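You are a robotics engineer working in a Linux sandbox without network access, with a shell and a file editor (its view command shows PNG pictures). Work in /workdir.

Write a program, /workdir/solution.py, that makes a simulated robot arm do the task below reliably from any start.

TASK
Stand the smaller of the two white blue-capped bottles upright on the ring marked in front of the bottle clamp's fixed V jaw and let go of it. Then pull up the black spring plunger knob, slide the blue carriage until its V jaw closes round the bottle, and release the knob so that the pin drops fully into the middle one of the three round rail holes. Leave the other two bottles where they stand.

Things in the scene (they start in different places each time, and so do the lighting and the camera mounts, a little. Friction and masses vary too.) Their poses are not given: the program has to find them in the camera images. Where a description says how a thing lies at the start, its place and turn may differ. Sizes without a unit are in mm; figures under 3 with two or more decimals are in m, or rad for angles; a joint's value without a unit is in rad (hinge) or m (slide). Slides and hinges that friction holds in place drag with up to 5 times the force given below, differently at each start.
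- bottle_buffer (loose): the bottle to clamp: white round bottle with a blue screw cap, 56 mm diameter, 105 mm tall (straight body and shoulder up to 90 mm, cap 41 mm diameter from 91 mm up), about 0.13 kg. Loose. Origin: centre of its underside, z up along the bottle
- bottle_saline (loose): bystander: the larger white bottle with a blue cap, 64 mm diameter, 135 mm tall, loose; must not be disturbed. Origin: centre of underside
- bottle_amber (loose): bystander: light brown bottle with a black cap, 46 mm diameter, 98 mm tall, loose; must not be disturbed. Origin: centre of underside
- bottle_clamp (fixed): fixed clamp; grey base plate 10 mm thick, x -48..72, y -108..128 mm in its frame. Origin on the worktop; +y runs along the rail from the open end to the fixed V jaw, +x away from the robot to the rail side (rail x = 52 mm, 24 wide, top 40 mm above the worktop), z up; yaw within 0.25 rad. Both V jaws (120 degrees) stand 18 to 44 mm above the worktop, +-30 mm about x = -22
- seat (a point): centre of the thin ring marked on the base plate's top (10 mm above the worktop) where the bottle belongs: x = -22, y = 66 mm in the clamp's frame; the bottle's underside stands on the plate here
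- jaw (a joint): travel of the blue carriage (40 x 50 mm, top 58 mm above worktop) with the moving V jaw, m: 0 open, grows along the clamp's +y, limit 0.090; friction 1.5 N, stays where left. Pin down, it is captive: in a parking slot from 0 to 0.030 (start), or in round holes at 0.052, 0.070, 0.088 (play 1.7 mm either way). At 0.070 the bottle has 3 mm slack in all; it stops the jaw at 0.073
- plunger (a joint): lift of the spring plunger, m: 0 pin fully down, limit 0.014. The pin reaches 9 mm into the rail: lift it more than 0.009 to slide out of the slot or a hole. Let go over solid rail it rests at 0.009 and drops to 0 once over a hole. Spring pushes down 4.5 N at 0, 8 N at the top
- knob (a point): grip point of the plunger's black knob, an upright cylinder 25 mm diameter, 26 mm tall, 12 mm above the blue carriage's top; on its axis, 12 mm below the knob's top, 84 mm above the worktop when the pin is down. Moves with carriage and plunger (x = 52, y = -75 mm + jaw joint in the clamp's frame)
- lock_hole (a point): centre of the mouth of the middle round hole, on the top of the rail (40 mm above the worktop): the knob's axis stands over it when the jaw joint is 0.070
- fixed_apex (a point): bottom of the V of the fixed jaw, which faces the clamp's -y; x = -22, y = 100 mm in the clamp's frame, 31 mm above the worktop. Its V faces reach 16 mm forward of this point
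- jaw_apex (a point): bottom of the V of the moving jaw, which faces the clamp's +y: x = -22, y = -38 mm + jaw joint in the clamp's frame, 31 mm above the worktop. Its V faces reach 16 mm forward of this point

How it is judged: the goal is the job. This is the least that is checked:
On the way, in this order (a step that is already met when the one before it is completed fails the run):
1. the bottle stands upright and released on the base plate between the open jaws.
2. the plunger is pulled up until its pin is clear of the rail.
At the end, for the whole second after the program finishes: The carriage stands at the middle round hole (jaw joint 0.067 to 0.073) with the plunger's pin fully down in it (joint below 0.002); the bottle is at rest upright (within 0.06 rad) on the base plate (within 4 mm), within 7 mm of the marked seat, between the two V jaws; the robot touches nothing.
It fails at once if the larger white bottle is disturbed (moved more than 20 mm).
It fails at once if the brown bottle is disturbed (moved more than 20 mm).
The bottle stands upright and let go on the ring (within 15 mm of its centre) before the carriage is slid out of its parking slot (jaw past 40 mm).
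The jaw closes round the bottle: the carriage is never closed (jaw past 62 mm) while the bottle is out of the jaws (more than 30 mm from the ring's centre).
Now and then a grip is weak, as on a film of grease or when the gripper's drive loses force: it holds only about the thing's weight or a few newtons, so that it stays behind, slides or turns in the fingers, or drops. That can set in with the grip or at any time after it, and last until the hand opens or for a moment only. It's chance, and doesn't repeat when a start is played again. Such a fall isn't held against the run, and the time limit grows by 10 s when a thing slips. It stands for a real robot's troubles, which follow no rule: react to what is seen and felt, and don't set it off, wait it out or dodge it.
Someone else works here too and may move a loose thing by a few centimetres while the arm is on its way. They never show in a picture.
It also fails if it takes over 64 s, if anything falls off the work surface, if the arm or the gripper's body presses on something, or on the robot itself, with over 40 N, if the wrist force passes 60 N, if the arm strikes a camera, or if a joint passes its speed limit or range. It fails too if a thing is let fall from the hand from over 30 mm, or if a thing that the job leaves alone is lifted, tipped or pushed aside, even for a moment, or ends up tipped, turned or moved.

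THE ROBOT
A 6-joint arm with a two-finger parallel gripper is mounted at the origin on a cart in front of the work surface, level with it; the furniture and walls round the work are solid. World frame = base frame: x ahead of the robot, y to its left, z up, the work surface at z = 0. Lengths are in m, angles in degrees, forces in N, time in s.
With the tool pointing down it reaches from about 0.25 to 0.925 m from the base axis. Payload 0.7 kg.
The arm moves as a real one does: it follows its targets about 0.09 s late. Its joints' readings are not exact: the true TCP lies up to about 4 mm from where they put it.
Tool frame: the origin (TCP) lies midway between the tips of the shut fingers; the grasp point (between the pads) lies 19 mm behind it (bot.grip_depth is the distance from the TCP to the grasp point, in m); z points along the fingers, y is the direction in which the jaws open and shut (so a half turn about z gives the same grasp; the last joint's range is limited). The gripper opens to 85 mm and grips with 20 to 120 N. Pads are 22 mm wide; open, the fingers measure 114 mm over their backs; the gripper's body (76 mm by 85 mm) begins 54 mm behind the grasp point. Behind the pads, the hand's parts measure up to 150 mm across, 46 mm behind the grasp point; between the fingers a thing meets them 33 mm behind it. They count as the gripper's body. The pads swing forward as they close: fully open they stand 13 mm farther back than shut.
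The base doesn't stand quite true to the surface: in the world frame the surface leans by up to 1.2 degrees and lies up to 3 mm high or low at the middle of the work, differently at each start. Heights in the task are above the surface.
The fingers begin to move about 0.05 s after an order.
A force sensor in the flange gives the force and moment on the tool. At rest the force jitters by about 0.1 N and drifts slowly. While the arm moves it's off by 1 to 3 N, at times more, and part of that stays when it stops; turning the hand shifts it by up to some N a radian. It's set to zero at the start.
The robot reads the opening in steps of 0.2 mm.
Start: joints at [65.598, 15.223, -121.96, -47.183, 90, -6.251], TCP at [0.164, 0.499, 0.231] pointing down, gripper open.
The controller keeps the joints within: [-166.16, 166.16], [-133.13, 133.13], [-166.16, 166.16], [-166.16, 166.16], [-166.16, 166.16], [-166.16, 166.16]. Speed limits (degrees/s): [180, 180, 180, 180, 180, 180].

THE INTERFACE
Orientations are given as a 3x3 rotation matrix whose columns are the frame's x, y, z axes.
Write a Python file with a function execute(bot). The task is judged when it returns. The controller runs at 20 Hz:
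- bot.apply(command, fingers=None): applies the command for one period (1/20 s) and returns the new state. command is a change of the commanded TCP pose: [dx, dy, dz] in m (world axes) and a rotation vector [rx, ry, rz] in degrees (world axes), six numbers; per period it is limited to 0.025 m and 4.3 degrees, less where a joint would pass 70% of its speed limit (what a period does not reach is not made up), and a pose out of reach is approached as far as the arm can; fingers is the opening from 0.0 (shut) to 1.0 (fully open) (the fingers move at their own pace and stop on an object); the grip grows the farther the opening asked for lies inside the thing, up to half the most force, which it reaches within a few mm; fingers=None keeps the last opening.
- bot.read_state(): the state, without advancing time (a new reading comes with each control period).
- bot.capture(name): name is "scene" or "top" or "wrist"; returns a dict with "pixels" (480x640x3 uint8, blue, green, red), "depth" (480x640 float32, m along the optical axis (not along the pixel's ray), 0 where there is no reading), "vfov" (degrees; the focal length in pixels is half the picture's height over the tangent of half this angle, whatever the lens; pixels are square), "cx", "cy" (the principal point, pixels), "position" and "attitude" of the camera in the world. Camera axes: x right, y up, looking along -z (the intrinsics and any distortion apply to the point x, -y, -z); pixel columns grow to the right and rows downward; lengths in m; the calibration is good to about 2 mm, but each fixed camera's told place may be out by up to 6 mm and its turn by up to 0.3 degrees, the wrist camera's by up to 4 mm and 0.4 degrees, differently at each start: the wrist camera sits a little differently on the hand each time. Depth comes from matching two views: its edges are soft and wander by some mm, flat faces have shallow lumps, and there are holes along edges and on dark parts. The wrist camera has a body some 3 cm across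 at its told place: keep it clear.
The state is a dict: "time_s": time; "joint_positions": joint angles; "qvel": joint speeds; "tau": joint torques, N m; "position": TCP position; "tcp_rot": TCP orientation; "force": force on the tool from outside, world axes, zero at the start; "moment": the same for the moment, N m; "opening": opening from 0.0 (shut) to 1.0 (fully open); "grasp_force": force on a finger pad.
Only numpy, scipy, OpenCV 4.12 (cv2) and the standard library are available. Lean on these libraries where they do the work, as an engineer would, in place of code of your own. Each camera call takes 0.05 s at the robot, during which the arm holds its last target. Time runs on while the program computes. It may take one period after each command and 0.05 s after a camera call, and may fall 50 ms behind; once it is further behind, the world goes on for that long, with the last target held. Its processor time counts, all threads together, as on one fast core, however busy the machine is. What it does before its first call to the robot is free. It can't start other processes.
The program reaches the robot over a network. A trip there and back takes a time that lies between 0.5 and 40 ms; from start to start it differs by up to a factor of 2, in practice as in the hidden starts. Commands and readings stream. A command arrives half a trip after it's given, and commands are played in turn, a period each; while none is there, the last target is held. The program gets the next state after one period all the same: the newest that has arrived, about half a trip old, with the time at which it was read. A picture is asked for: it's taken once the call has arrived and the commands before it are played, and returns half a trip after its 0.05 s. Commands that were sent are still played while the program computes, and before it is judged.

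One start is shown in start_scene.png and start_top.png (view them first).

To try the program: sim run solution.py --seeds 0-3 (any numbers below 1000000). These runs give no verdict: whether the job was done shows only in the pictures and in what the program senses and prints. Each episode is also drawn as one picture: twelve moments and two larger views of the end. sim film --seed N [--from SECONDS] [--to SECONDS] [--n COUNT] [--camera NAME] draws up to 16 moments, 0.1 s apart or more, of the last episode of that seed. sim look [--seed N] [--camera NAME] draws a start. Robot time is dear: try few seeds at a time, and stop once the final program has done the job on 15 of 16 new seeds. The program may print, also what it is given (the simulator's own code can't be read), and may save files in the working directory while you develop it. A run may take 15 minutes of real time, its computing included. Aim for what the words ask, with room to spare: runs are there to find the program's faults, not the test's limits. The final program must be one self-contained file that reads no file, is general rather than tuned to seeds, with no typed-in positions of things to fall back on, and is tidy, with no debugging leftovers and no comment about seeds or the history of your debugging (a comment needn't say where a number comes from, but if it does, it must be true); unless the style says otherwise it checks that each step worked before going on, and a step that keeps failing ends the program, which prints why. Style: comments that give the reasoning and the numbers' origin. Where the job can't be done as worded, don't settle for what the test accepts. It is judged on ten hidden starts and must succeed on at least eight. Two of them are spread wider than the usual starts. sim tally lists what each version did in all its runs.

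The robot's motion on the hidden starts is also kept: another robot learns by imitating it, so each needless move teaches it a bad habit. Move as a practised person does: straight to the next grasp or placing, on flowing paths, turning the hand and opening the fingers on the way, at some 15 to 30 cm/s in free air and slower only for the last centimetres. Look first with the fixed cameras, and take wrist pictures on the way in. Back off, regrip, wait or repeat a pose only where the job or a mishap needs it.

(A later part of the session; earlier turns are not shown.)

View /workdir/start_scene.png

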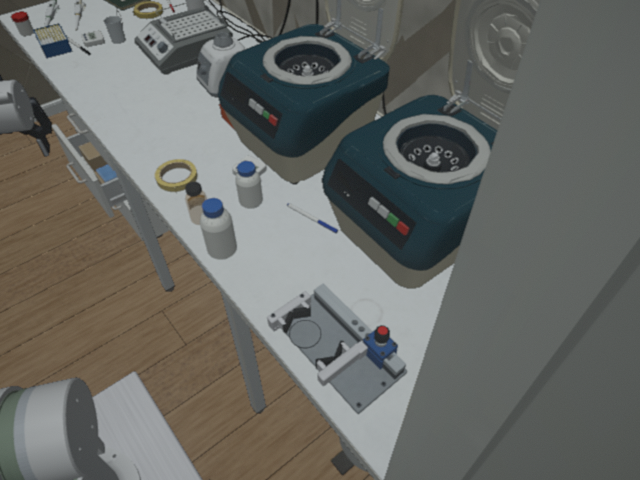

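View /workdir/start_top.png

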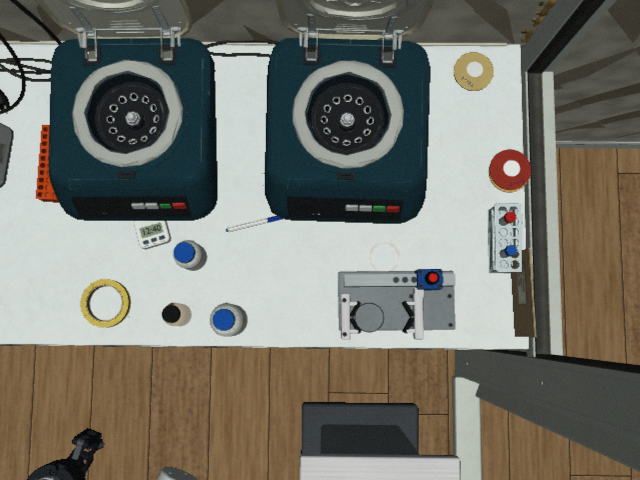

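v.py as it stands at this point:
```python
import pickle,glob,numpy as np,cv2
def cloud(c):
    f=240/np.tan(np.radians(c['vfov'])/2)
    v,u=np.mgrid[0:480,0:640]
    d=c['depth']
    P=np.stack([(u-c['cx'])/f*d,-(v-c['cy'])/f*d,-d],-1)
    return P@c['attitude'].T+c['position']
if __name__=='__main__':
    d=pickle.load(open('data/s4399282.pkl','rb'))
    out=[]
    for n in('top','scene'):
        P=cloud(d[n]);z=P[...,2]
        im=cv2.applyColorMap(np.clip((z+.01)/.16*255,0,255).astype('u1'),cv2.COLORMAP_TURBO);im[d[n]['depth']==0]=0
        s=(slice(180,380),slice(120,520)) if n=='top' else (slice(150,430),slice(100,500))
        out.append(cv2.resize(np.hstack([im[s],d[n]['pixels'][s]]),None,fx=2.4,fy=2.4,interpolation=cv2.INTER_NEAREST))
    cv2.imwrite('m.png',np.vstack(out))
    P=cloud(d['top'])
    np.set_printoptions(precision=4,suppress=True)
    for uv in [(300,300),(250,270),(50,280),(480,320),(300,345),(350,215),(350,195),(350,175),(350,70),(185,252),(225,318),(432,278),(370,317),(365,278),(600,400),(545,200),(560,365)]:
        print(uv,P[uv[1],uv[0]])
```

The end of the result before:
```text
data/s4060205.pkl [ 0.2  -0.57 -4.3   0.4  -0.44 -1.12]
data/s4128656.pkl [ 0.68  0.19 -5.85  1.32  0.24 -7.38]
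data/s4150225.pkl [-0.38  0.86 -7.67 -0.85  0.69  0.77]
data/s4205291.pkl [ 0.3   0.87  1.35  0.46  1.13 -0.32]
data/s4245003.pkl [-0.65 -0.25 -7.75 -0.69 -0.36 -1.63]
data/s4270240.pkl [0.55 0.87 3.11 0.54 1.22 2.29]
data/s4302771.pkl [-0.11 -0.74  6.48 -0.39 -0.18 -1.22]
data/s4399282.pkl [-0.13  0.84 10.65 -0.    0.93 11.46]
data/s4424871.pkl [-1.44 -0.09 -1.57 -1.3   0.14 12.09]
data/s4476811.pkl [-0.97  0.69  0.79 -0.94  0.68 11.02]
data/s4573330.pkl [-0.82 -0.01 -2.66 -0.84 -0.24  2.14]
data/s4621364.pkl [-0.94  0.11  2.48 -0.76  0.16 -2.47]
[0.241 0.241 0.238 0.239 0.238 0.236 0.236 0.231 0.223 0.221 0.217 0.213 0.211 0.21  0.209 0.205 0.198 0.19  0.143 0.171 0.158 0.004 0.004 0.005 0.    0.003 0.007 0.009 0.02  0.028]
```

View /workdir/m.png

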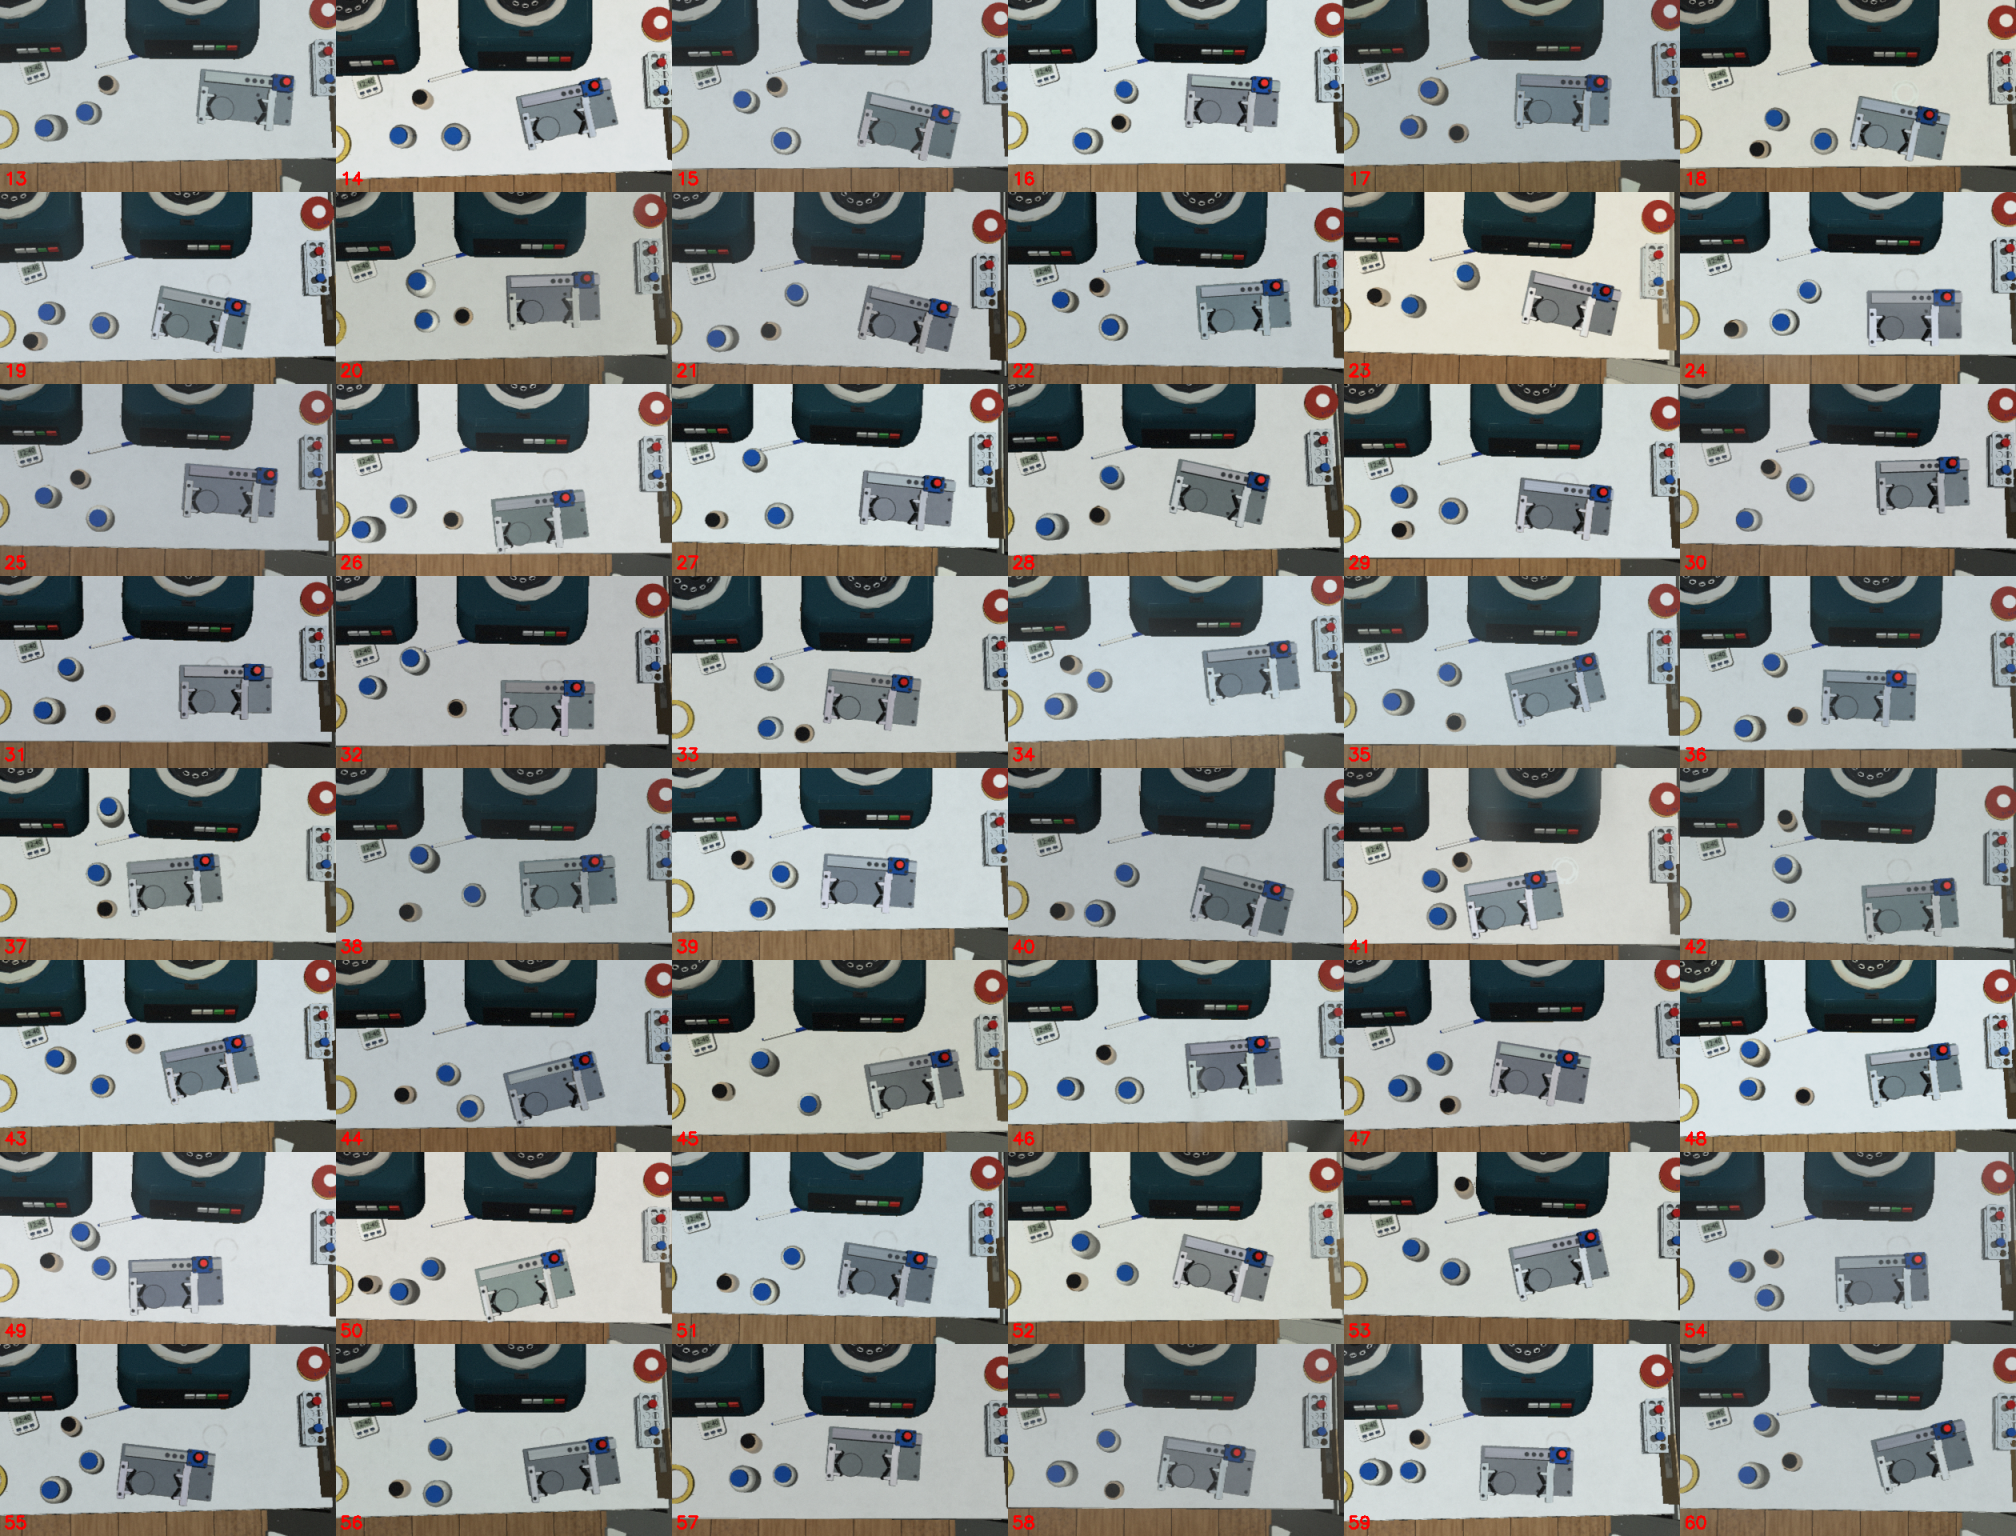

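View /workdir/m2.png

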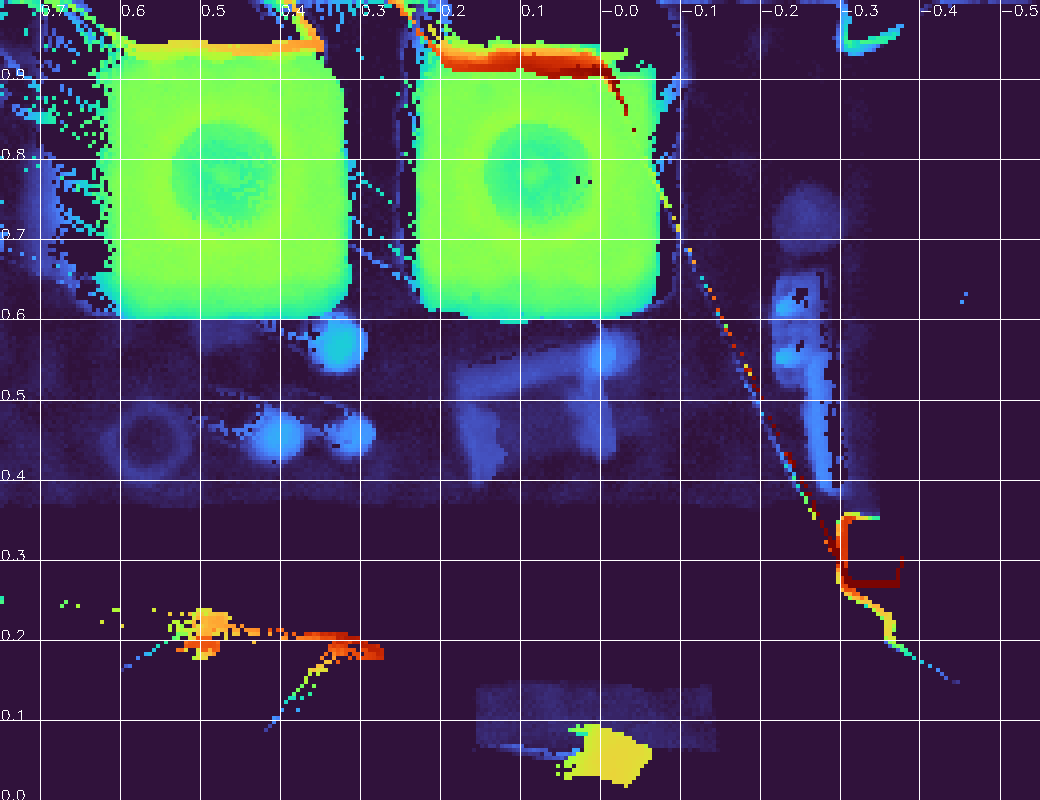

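```bash
cd /workdir; cat > o.py <<'E'
from v import *
from scipy import ndimage as ni
out=[]
for fn in sorted(glob.glob('data/s*.pkl')):
    d=pickle.load(open(fn,'rb'));c=d['top'];P=cloud(c)
    hsv=cv2.cvtColor(c['pixels'],cv2.COLOR_BGR2HSV)
    blue=cv2.inRange(hsv,(103,90,50),(125,255,255)); red=cv2.inRange(hsv,(0,110,70),(8,255,255))|cv2.inRange(hsv,(172,110,70),(180,255,255))
    n,l,st,ce=cv2.connectedComponentsWithStats(blue)
    print(fn)
    for i in range(1,n):
        if st[i,4]>60:
            m=(l==i)&(c['depth']>0)
            print('  ',st[i],np.median(P[m],0).round(3),np.median(hsv[l==i],0),(red[st[i,1]:st[i,1]+st[i,3],st[i,0]:st[i,0]+st[i,2]]>0).sum())
    im=c['pixels'].copy();im[blue>0]=(255,255,0);im[red>0]=(255,0,255);out.append(im[130:370,110:530])
cv2.imwrite('m.png',np.vstack([np.hstack(out[i:i+4]) for i in (0,4,8)]))
E
python3 o.py
```

View /workdir/m.png

```text
data/s4060205.pkl
   [514 247  13  11 110] [ 0.545 -0.241  0.104] [109. 199. 144.] 0
   [443 257  29  26 359] [ 0.513 -0.129  0.05 ] [109. 194. 128.] 68
   [241 276  21  22 352] [0.478 0.257 0.095] [109.  212.5 145. ] 0
   [182 311  23  22 393] [0.413 0.358 0.123] [109. 213. 146.] 0
data/s4128656.pkl
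   [512 228  12  11 108] [ 0.551 -0.247  0.099] [109. 195. 153.] 0
   [374 230  28  22 349] [ 0.543 -0.005  0.051] [109. 197. 141.] 69
   [213 237  22  22 375] [0.53  0.307 0.123] [108. 211. 156.] 0
   [180 276  22  21 355] [0.46  0.374 0.093] [108. 210. 155.] 0
data/s4150225.pkl
   [267 207  16   8  64] [ 0.629  0.22  -0.003] [113.  210.5 131. ] 0
   [507 232  11  12  96] [ 0.552 -0.246  0.091] [109. 202. 144.] 0
   [440 261  29  23 350] [ 0.49  -0.137  0.039] [110. 201. 133.] 72
   [174 262  21  20 342] [0.502 0.384 0.098] [109.  215.5 143. ] 0
   [247 288  21  21 359] [0.447 0.241 0.121] [109. 216. 145.] 0
data/s4205291.pkl
   [507 225  13  10 100] [ 0.557 -0.241  0.104] [109.  197.5 155. ] 0
   [379 234  28  24 327] [ 0.536 -0.011  0.054] [109. 196. 115.] 65
   [231 255  22  21 358] [0.504 0.272 0.135] [108. 213. 155.] 0
   [185 264  21  21 345] [0.492 0.364 0.106] [109. 212. 154.] 0
data/s4245003.pkl
   [505 232  12  11 103] [ 0.556 -0.245  0.101] [109. 201. 153.] 0
   [412 251  31  23 330] [ 0.51  -0.09   0.046] [109. 200. 114.] 73
   [204 257  21  20 340] [0.515 0.319 0.095] [109. 215. 152.] 0
   [160 293  23  21 374] [0.447 0.394 0.121] [109. 216. 154.] 0
data/s4270240.pkl
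   [500 225  12  11 100] [ 0.553 -0.244  0.1  ] [109. 199. 142.] 0
   [373 231  28  24 361] [ 0.534 -0.022  0.059] [109. 196. 123.] 73
   [222 275  22  22 380] [0.457 0.263 0.132] [109. 214. 142.] 0
   [161 280  22  22 373] [0.45  0.378 0.105] [109. 213. 141.] 0
data/s4302771.pkl
   [276 203  16   8  64] [0.63  0.222 0.016] [113.  211.5 124.5] 0
   [288 217  20  21 330] [0.581 0.186 0.102] [109. 215. 140.] 0
   [422 218  30  23 347] [ 0.581 -0.082  0.059] [109. 199. 119.] 68
   [516 235  13  11 101] [ 0.559 -0.24   0.108] [109. 201. 141.] 0
   [176 270  22  21 371] [0.477 0.39  0.135] [109. 214. 141.] 0
data/s4399282.pkl
   [518 240  13  11 108] [ 0.554 -0.241  0.112] [108. 194. 151.] 0
   [219 255  21  21 350] [0.518 0.307 0.11 ] [108. 209. 152.] 0
   [370 264  29  26 356] [0.496 0.019 0.061] [109. 192. 138.] 71
   [162 276  23  22 397] [0.478 0.404 0.145] [108. 209. 153.] 0
data/s4424871.pkl
   [505 234  12  10 100] [ 0.554 -0.245  0.101] [110. 165. 138.] 0
   [194 251  21  21 338] [0.496 0.335 0.098] [110. 170. 140.] 0
   [419 262  26  22 305] [ 0.488 -0.095  0.053] [110. 143. 109.] 67
   [235 290  22  21 360] [0.428 0.254 0.133] [110. 172. 140.] 0
data/s4476811.pkl
   [495 227  12  11 103] [ 0.556 -0.239  0.097] [108. 193. 159.] 0
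   [168 232  22  21 361] [0.551 0.37  0.132] [109. 165. 163.] 0
   [398 254  27  23 344] [ 0.497 -0.067  0.056] [109.  172.  150.5] 66
   [186 303  21  20 337] [0.42  0.342 0.102] [109. 162. 163.] 0
data/s4573330.pkl
   [507 241  12  11 102] [ 0.551 -0.237  0.101] [109.  200.  138.5] 0
   [422 253  29  24 361] [ 0.519 -0.096  0.054] [108. 197. 128.] 72
   [224 255  21  21 348] [0.53  0.281 0.095] [109. 214. 138.] 0
   [201 308  23  22 394] [0.432 0.32  0.129] [109. 215. 139.] 0
data/s4621364.pkl
   [196 213  23  21 376] [0.568 0.328 0.133] [107. 210. 144.] 0
   [368 220  31  25 362] [0.549 0.005 0.061] [108.  193.5 129. ] 69
   [506 222  12  11  99] [ 0.551 -0.234  0.106] [107. 195. 143.] 0
   [160 277  22  21 364] [0.452 0.402 0.103] [107. 210. 142.] 0
```

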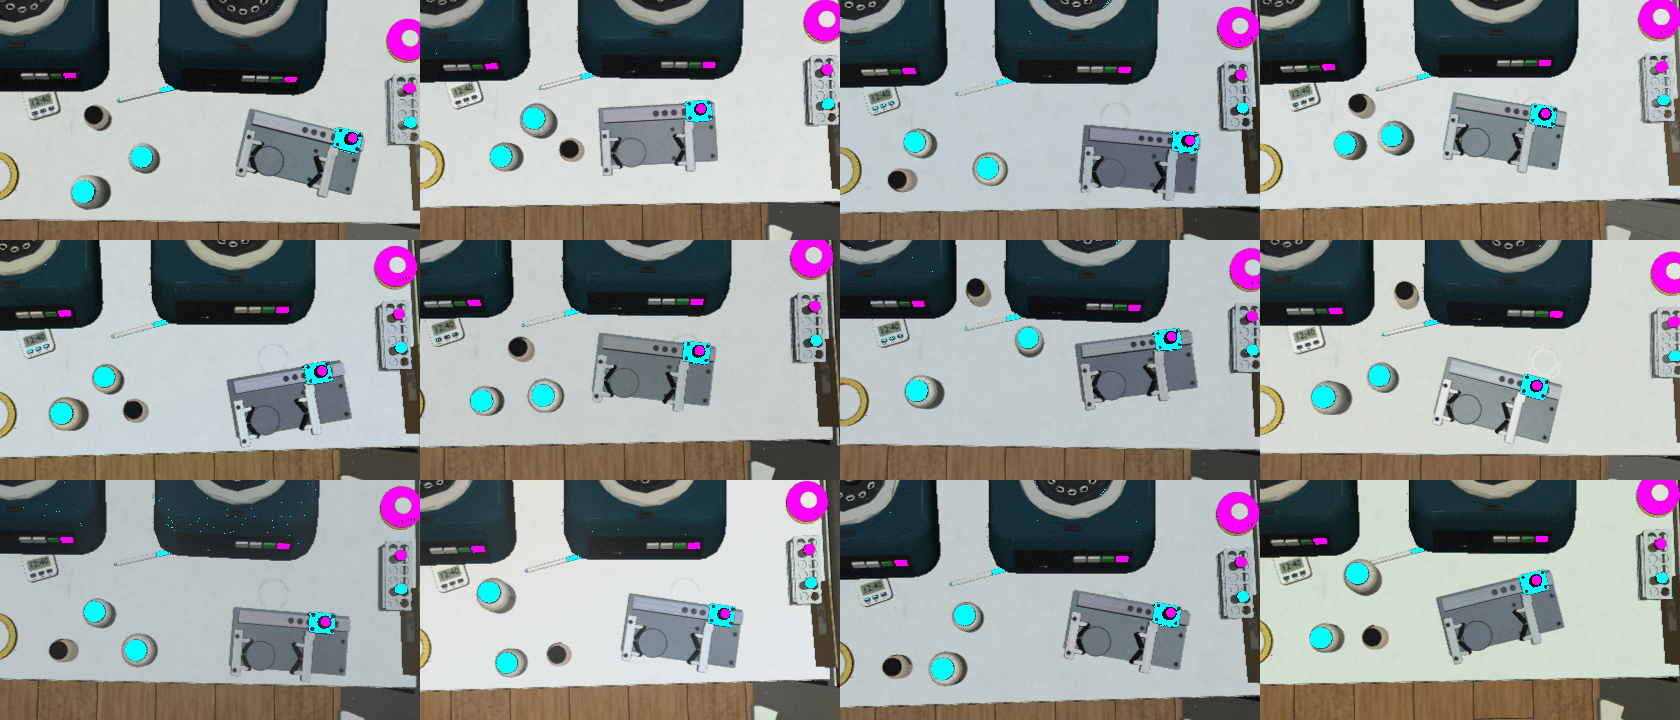

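```bash
cd /workdir; cat > probe.py <<'E'
import pickle,numpy as np,cv2
from scipy.spatial.transform import Rotation as Ro
def cloud(c):
    f=240/np.tan(np.radians(c['vfov'])/2)
    v,u=np.mgrid[0:480,0:640]
    d=c['depth']
    return np.stack([(u-c['cx'])/f*d,-(v-c['cy'])/f*d,-d],-1)@c['attitude'].T+c['position']
def rot(y,l): return Ro.from_euler('ZY',[y,-l],degrees=True).as_matrix()@np.diag([1,-1,-1])
def execute(bot):
    log=[];c=bot.capture('top');log.append(('top',c,bot.read_state()));P=cloud(c)
    hsv=cv2.cvtColor(c['pixels'],cv2.COLOR_BGR2HSV)
    blue=cv2.inRange(hsv,(103,90,50),(125,255,255));n,l,st,ce=cv2.connectedComponentsWithStats(blue)
    B=sorted([np.median(P[(l==i)&(c['depth']>0)],0) for i in range(1,n) if st[i,4]>250],key=lambda p:p[2])
    k,b,_=B
    s=bot.read_state();q=np.r_[s['position'],71.85,0];S=[]
    def go(g,T,pics=()):
        nonlocal q
        q0=q.copy();N=int(T*20)
        for i in range(1,N+1):
            u=i/N;w=q0+(np.array(g)-q0)*(u*u*(3-2*u))
            S.append((w,bot.apply(np.r_[w[:3]-q[:3],Ro.from_matrix(rot(*w[3:])@rot(*q[3:]).T).as_rotvec(degrees=True)])));q=w
            if i in pics: log.append(('mv',bot.capture('wrist'),bot.read_state()))
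    def still():
        go(q,.4);log.append(('st',bot.capture('wrist'),bot.read_state()))
    go([b[0],b[1],.19,10,25],2.5,(35,42));still()
    go([k[0]-.074,k[1]+.12,.19,10,25],1.5,(15,));go([*q[:2],.14,10,25],.6);still()
    go([k[0],k[1],.125,10,25],1.2,(12,));still()
    pickle.dump((log,S),open(f'/workdir/data/p{int(c["position"][0]*1e7)}.pkl','wb'))
E
sim run probe.py --seeds 6-7; python3 -c "
import pickle,glob,cv2,numpy as np
np.set_printoptions(precision=4,suppress=True,linewidth=200)
o=[]
for f in sorted(glob.glob('data/p*.pkl')):
    log,S=pickle.load(open(f,'rb'))
    o+=[c['pixels'] for n,c,s in log[2:]]
    for n,c,s in log[1:]: print(n,s['time_s'],s['tcp_rot'].T@(c['position']-s['position']),s['joint_positions'],s['force'])
cv2.imwrite('m.png',np.vstack([np.hstack(o[i:i+3]) for i in (0,3,6,9)]))
for w,s in S[28:64]: print(s['time_s'],w[:3],s['position']-w[:3],s['force'])
"
```

View /workdir/m.png

```text
seed 6: ran (8.9 s)
  peaks (forces smoothed over 0.04 s; joint_speed as a share of its limit): {'wrist_N': 2.61, 'joint_speed': 0.28}
seed 7: ran (8.97 s)
  peaks (forces smoothed over 0.04 s; joint_speed as a share of its limit): {'wrist_N': 2.28, 'joint_speed': 0.2}
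seed 6 drawn, picture: /workdir/pics/film_14_6.png
seed 7 drawn, picture: /workdir/pics/film_14_7.png
2 run
mv 1.9 [ 0.0786  0.0047 -0.145 ] [  43.1188   25.6085 -131.911   -85.7409   84.0905   17.6591] [ 1.5255 -2.1506 -0.3693]
mv 2.3333 [ 0.0783  0.0078 -0.1445] [  40.0965   29.5488 -130.5444  -91.0147   80.469    23.3493] [-0.8527 -1.7943 -0.4057]
st 3.2167 [ 0.0808  0.0115 -0.1427] [  38.7206   31.5184 -129.3501  -93.0919   78.2779   26.4243] [-1.1627 -2.3787  0.7051]
mv 4.05 [ 0.0825 -0.0021 -0.1419] [  24.8702   29.3286 -141.9511 -105.4828   83.6766   13.6208] [-0.3702 -3.2982 -0.1327]
st 5.8833 [ 0.0809  0.0115 -0.1429] [   3.9293   41.4084 -152.229  -128.6412   92.5468   -5.4796] [-1.0103 -2.5219  1.0438]
mv 6.5667 [ 0.0784  0.0035 -0.1448] [  -4.1535   41.5794 -148.0666 -123.9263   95.8967  -12.8311] [-0.9776 -3.2017  0.7059]
st 7.65 [ 0.0808  0.0115 -0.1427] [ -12.1547   41.8262 -141.2381 -116.4165   99.1671  -20.2396] [-1.1914 -2.1317  0.7902]
mv 1.8917 [ 0.0778  0.0033 -0.1451] [  37.5124   25.741  -132.1128  -86.4332   85.8547   12.3324] [ 3.0157 -1.8805  2.0587]
mv 2.3167 [ 0.0778  0.0068 -0.1448] [  33.5855   30.1664 -129.8499  -91.8629   82.8473   17.2329] [ 3.5801 -3.541   2.0593]
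st 3.1917 [ 0.0808  0.0115 -0.1427] [  31.8017   32.3724 -128.2559  -94.0209   80.9647   19.9425] [ 2.5418 -3.5506  1.8839]
mv 4.0167 [ 0.0867 -0.0028 -0.14  ] [  17.3952   29.0852 -145.9254 -109.7949   86.7822    6.7703] [ 1.961  -6.3044  1.7309]
st 5.8417 [ 0.0808  0.0115 -0.1427] [  -8.5851   47.7435 -162.7207 -144.2546   97.7216  -16.9195] [ 2.6793 -3.968   2.5528]
mv 6.5167 [ 0.0784  0.0035 -0.1447] [ -16.3195   43.5904 -156.2589 -132.3481  100.7993  -24.1817] [ 1.7968 -4.1278  0.8085]
st 7.5917 [ 0.0808  0.0115 -0.1426] [ -23.5008   41.3655 -147.1214 -119.7167  103.4968  -30.972 ] [ 2.2301 -3.4946  2.7273]
1.5167 [0.3696 0.3974 0.2055] [-0.0209  0.0114  0.0065] [ 1.3626 -3.6202  2.4628]
1.5667 [0.3792 0.3927 0.2044] [-0.0207  0.0113  0.0065] [ 2.4086 -4.1554  3.172 ]
1.6167 [0.3887 0.388  0.2032] [-0.0204  0.0111  0.0064] [-0.2887 -3.0482  2.2186]
1.6667 [0.3981 0.3834 0.2021] [-0.02    0.0109  0.0063] [-0.1721 -1.5235  1.7283]
1.7167 [0.4071 0.379  0.2009] [-0.0199  0.0104  0.006 ] [ 0.4268 -1.3003  1.0199]
1.7667 [0.416  0.3746 0.1999] [-0.0199  0.0096  0.0053] [ 1.7163 -1.3121  1.3659]
1.8167 [0.4245 0.3705 0.1988] [-0.0202  0.0087  0.0044] [ 1.2946 -1.6544  0.8778]
1.9417 [0.4328 0.3664 0.1978] [-0.0115  0.003   0.0014] [ 2.7602 -2.3745  0.0673]
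1.9917 [0.4406 0.3626 0.1968] [-0.0161  0.0057  0.0021] [ 0.9804 -1.9877  0.5863]
2.0417 [0.4481 0.3589 0.1959] [-0.0175  0.0074  0.0035] [ 0.5777 -1.7011  2.416 ]
2.0917 [0.4552 0.3554 0.1951] [-0.0169  0.0079  0.004 ] [ 0.9359 -0.5199  2.2882]
2.1417 [0.4618 0.3522 0.1942] [-0.0158  0.0076  0.0035] [ 2.4676 -1.2837  1.4921]
2.1917 [0.468  0.3491 0.1935] [-0.0145  0.007   0.0028] [ 2.0633 -2.5876 -0.7002]
2.2417 [0.4736 0.3464 0.1928] [-0.0132  0.0064  0.0022] [ 1.8587 -3.373   1.2558]
2.3667 [0.4787 0.3439 0.1922] [-0.0057  0.0027  0.0003] [ 2.5081 -2.6339  0.7842]
2.4167 [0.4832 0.3417 0.1916] [-0.0085  0.004   0.0007] [ 1.7238 -2.5341  1.2541]
2.4667 [0.4871 0.3397 0.1911] [-0.009   0.0045  0.0016] [ 2.1128 -2.2497  2.9757]
2.5167 [0.4904 0.3381 0.1907] [-0.008   0.0043  0.0019] [ 3.7315 -3.9723  2.5755]
2.5667 [0.493  0.3368 0.1904] [-0.0066  0.0037  0.0016] [ 3.3375 -3.4539  2.7187]
2.6167 [0.4949 0.3359 0.1902] [-0.005   0.0029  0.0012] [ 2.1961 -3.0467  3.155 ]
2.6667 [0.4961 0.3353 0.19  ] [-0.0035  0.002   0.0008] [ 3.1727 -2.3561  2.3321]
2.7167 [0.4965 0.3352 0.19  ] [-0.0018  0.0012  0.0005] [ 2.6463 -3.2971  2.0403]
2.7667 [0.4965 0.3352 0.19  ] [-0.0005  0.0005  0.0003] [ 2.0245 -3.4626  1.4748]
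2.8167 [0.4965 0.3352 0.19  ] [0.     0.0002 0.0002] [ 2.1451 -4.0043  2.0755]
2.8667 [0.4965 0.3352 0.19  ] [0.0002 0.0002 0.0003] [ 2.1391 -3.6475  2.0323]
2.9167 [0.4965 0.3352 0.19  ] [0.0002 0.0002 0.0003] [ 2.4818 -3.6641  1.7552]
2.9667 [0.4965 0.3352 0.19  ] [0.0002 0.0002 0.0003] [ 2.5103 -3.7886  1.8082]
3.0167 [0.4965 0.3352 0.19  ] [0.0002 0.0002 0.0003] [ 2.4079 -3.5781  1.9713]
3.0667 [0.4965 0.3352 0.19  ] [0.0002 0.0002 0.0003] [ 2.7235 -3.3686  1.7519]
3.1167 [0.4965 0.3352 0.19  ] [0.0002 0.0002 0.0003] [ 2.6558 -3.7039  1.8068]
3.2417 [0.4962 0.3341 0.19  ] [0.0004 0.0012 0.0003] [ 2.1958 -3.5482  1.9129]
3.2917 [0.4954 0.3312 0.19  ] [0.0012 0.0042 0.0004] [ 2.4094 -3.6679  1.5036]
3.3417 [0.4942 0.3265 0.19  ] [0.0031 0.0086 0.0009] [ 2.1168 -1.8684  1.8681]
3.3917 [0.4925 0.3201 0.19  ] [0.0053 0.013  0.0012] [ 3.3286 -2.136   2.523 ]
3.4417 [0.4904 0.3121 0.19  ] [ 0.006   0.0166 -0.    ] [ 3.1808 -1.4047  2.9463]
3.4917 [0.4879 0.3029 0.19  ] [ 0.0063  0.0195 -0.001 ] [ 2.6119 -2.1696  1.2137]
```

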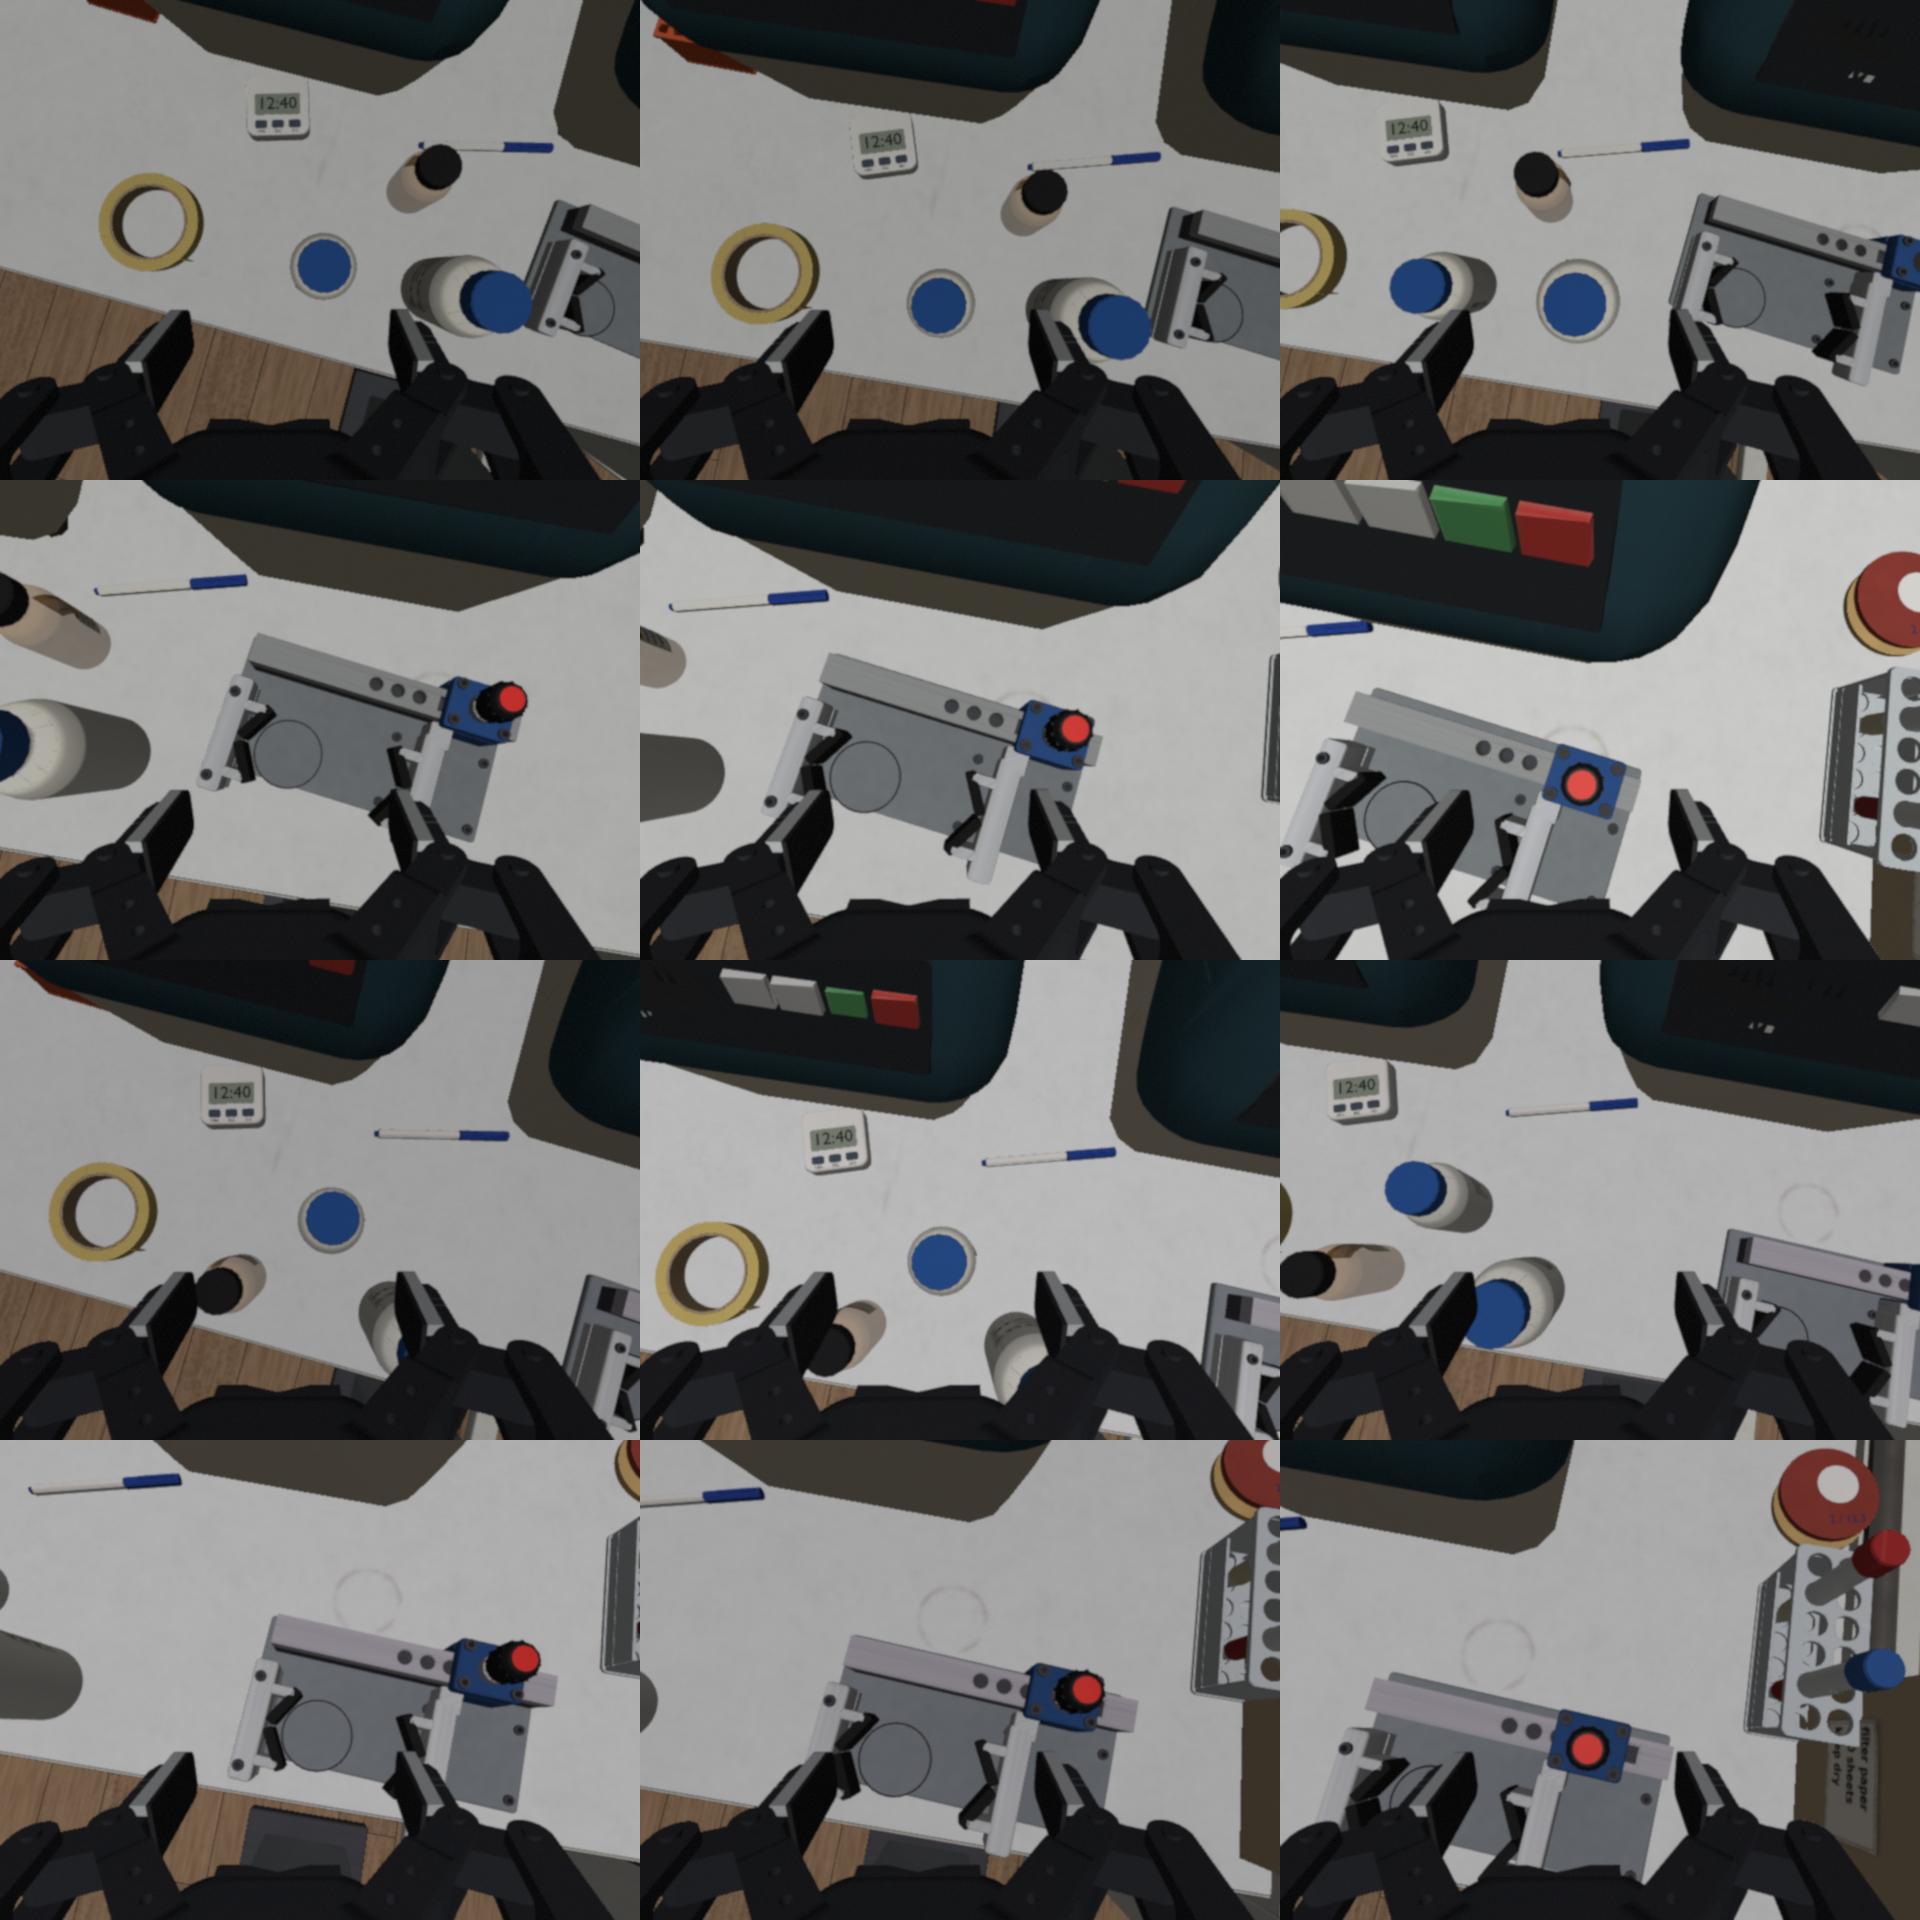

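```bash
cd /workdir; cat > k.py <<'E'
from v import *
from scipy.spatial.transform import Rotation as Ro
from scipy.optimize import least_squares
import itertools
np.set_printoptions(precision=4,suppress=True,linewidth=200)
Q=[];P=[];R=[]
for f in sorted(glob.glob('data/p*.pkl')):
    log,S=pickle.load(open(f,'rb'))
    for w,s in S: Q.append(s['joint_positions']);P.append(s['position']);R.append(s['tcp_rot'])
    for n,c,s in log[1:]:
        X=cloud(c);hsv=cv2.cvtColor(c['pixels'],cv2.COLOR_BGR2HSV)
        m=(c['depth']>0)&(abs(X[...,2])<.02)&(hsv[...,1]<30)&(X[...,0]>.39)
        Z=X[m];A=np.c_[Z[:,:2]-[.48,.2],np.ones(len(Z))];k=np.ones(len(Z),bool)
        for t in(.008,.005,.003,.002):
            co=np.linalg.lstsq(A[k],Z[k,2],rcond=None)[0];k=abs(A@co-Z[:,2])<t
        print(n,np.degrees(co[:2]),co[2],np.std((A@co-Z[:,2])[k]),k.mean())
Q=np.radians(Q);P=np.array(P);R=np.array(R)
# orientation convention
for s2,s3,s4 in itertools.product((1,-1),repeat=3):
    ph=s2*Q[:,1]+s3*Q[:,2]+s4*Q[:,3]
    zl=np.einsum('nji,nj->ni',Ro.from_euler('z',Q[:,0]).as_matrix(),R[:,:,2])
    print(s2,s3,s4,np.degrees(np.mean(np.arctan2(zl[:,0],-zl[:,2])-ph)),np.degrees(np.std(np.arctan2(zl[:,0],-zl[:,2])-ph)))
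print(np.c_[zl[::30,1],np.cos(Q[::30,4])])
Pl=np.einsum('nji,nj->ni',Ro.from_euler('z',Q[:,0]).as_matrix(),P)
a=Q[:,1];b=Q[:,1]-Q[:,2];c=b+Q[:,3];o=np.ones(len(a));z=0*o
cols=[(z,z,o),(o,z,z),(z,o,z),(np.sin(a),z,np.cos(a)),(np.sin(b),z,np.cos(b)),(np.sin(c),z,np.cos(c)),tuple(zl.T)]
A=np.stack([np.concatenate(k) for k in cols],1);y=Pl.T.ravel()
x=np.linalg.lstsq(A,y,rcond=None)[0];print(x,np.std(A@x-y))
E
python3 k.py
```

View /workdir/pics/film_14_6.png

```text
mv [0.3131 0.62  ] 0.002495641175826071 0.0007594235406705384 0.9275596860736423
mv [0.2614 0.6151] 0.0025922602021638545 0.0007480469458496492 0.9076674959500116
st [0.2343 0.6182] 0.0026529033199509115 0.0007531839442359965 0.891196613680908
mv [0.2285 0.642 ] 0.002260499897492885 0.0007554420934864615 0.83299416524905
st [0.2385 0.6866] 0.002212166985882328 0.0007135024376453148 0.8168440607889149
mv [0.2494 0.6982] 0.002105186074450006 0.0007112269459085941 0.8162553174805434
st [0.2278 0.7016] 0.0019384904268758925 0.0007084477134355522 0.7698679644969516
mv [-1.0374  0.1394] 0.006347448272057421 0.0007532474518251205 0.9417363571934798
mv [-1.0472  0.1438] 0.006505868350701233 0.0007488330944636293 0.9388957429407117
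st [-1.0519  0.1433] 0.006604356065902198 0.0007517405486917196 0.9313132811630753
mv [-1.0463  0.1558] 0.006683546533793468 0.0007475240221280758 0.888391774671683
st [-1.0268  0.206 ] 0.007507491663679851 0.0007026598784333163 0.8388411403684848
mv [-1.0232  0.2115] 0.007415154264447112 0.0007034155824451265 0.8440552928071874
st [-1.0705  0.2231] 0.007435249968364336 0.0007140930139282487 0.7847348046720911
1 1 1 229.30167956625596 37.421015884788325
1 1 -1 28.02411382866425 19.469729043880243
1 -1 1 -51.39633311564509 15.458362898546115
1 -1 -1 -252.67389885323678 41.928864417566196
-1 1 1 291.27756573759166 54.68675941362543
-1 1 -1 90.00000000000001 1.6517900341490866e-14
-1 -1 1 10.579553055690665 33.06120212735856
-1 -1 -1 -190.698012681901 25.35216360773329
[[ 0.     -0.    ]
 [-0.0556  0.0556]
 [-0.2031  0.2031]
 [ 0.0439 -0.0439]
 [ 0.106  -0.106 ]
 [ 0.0025 -0.0025]
 [-0.1075  0.1075]
 [-0.0983  0.0983]
 [ 0.1341 -0.1341]
 [ 0.2297 -0.2297]]
[0.2548 0.     0.0572 0.4607 0.3438 0.1672 0.2158] 7.889531510842067e-16
```

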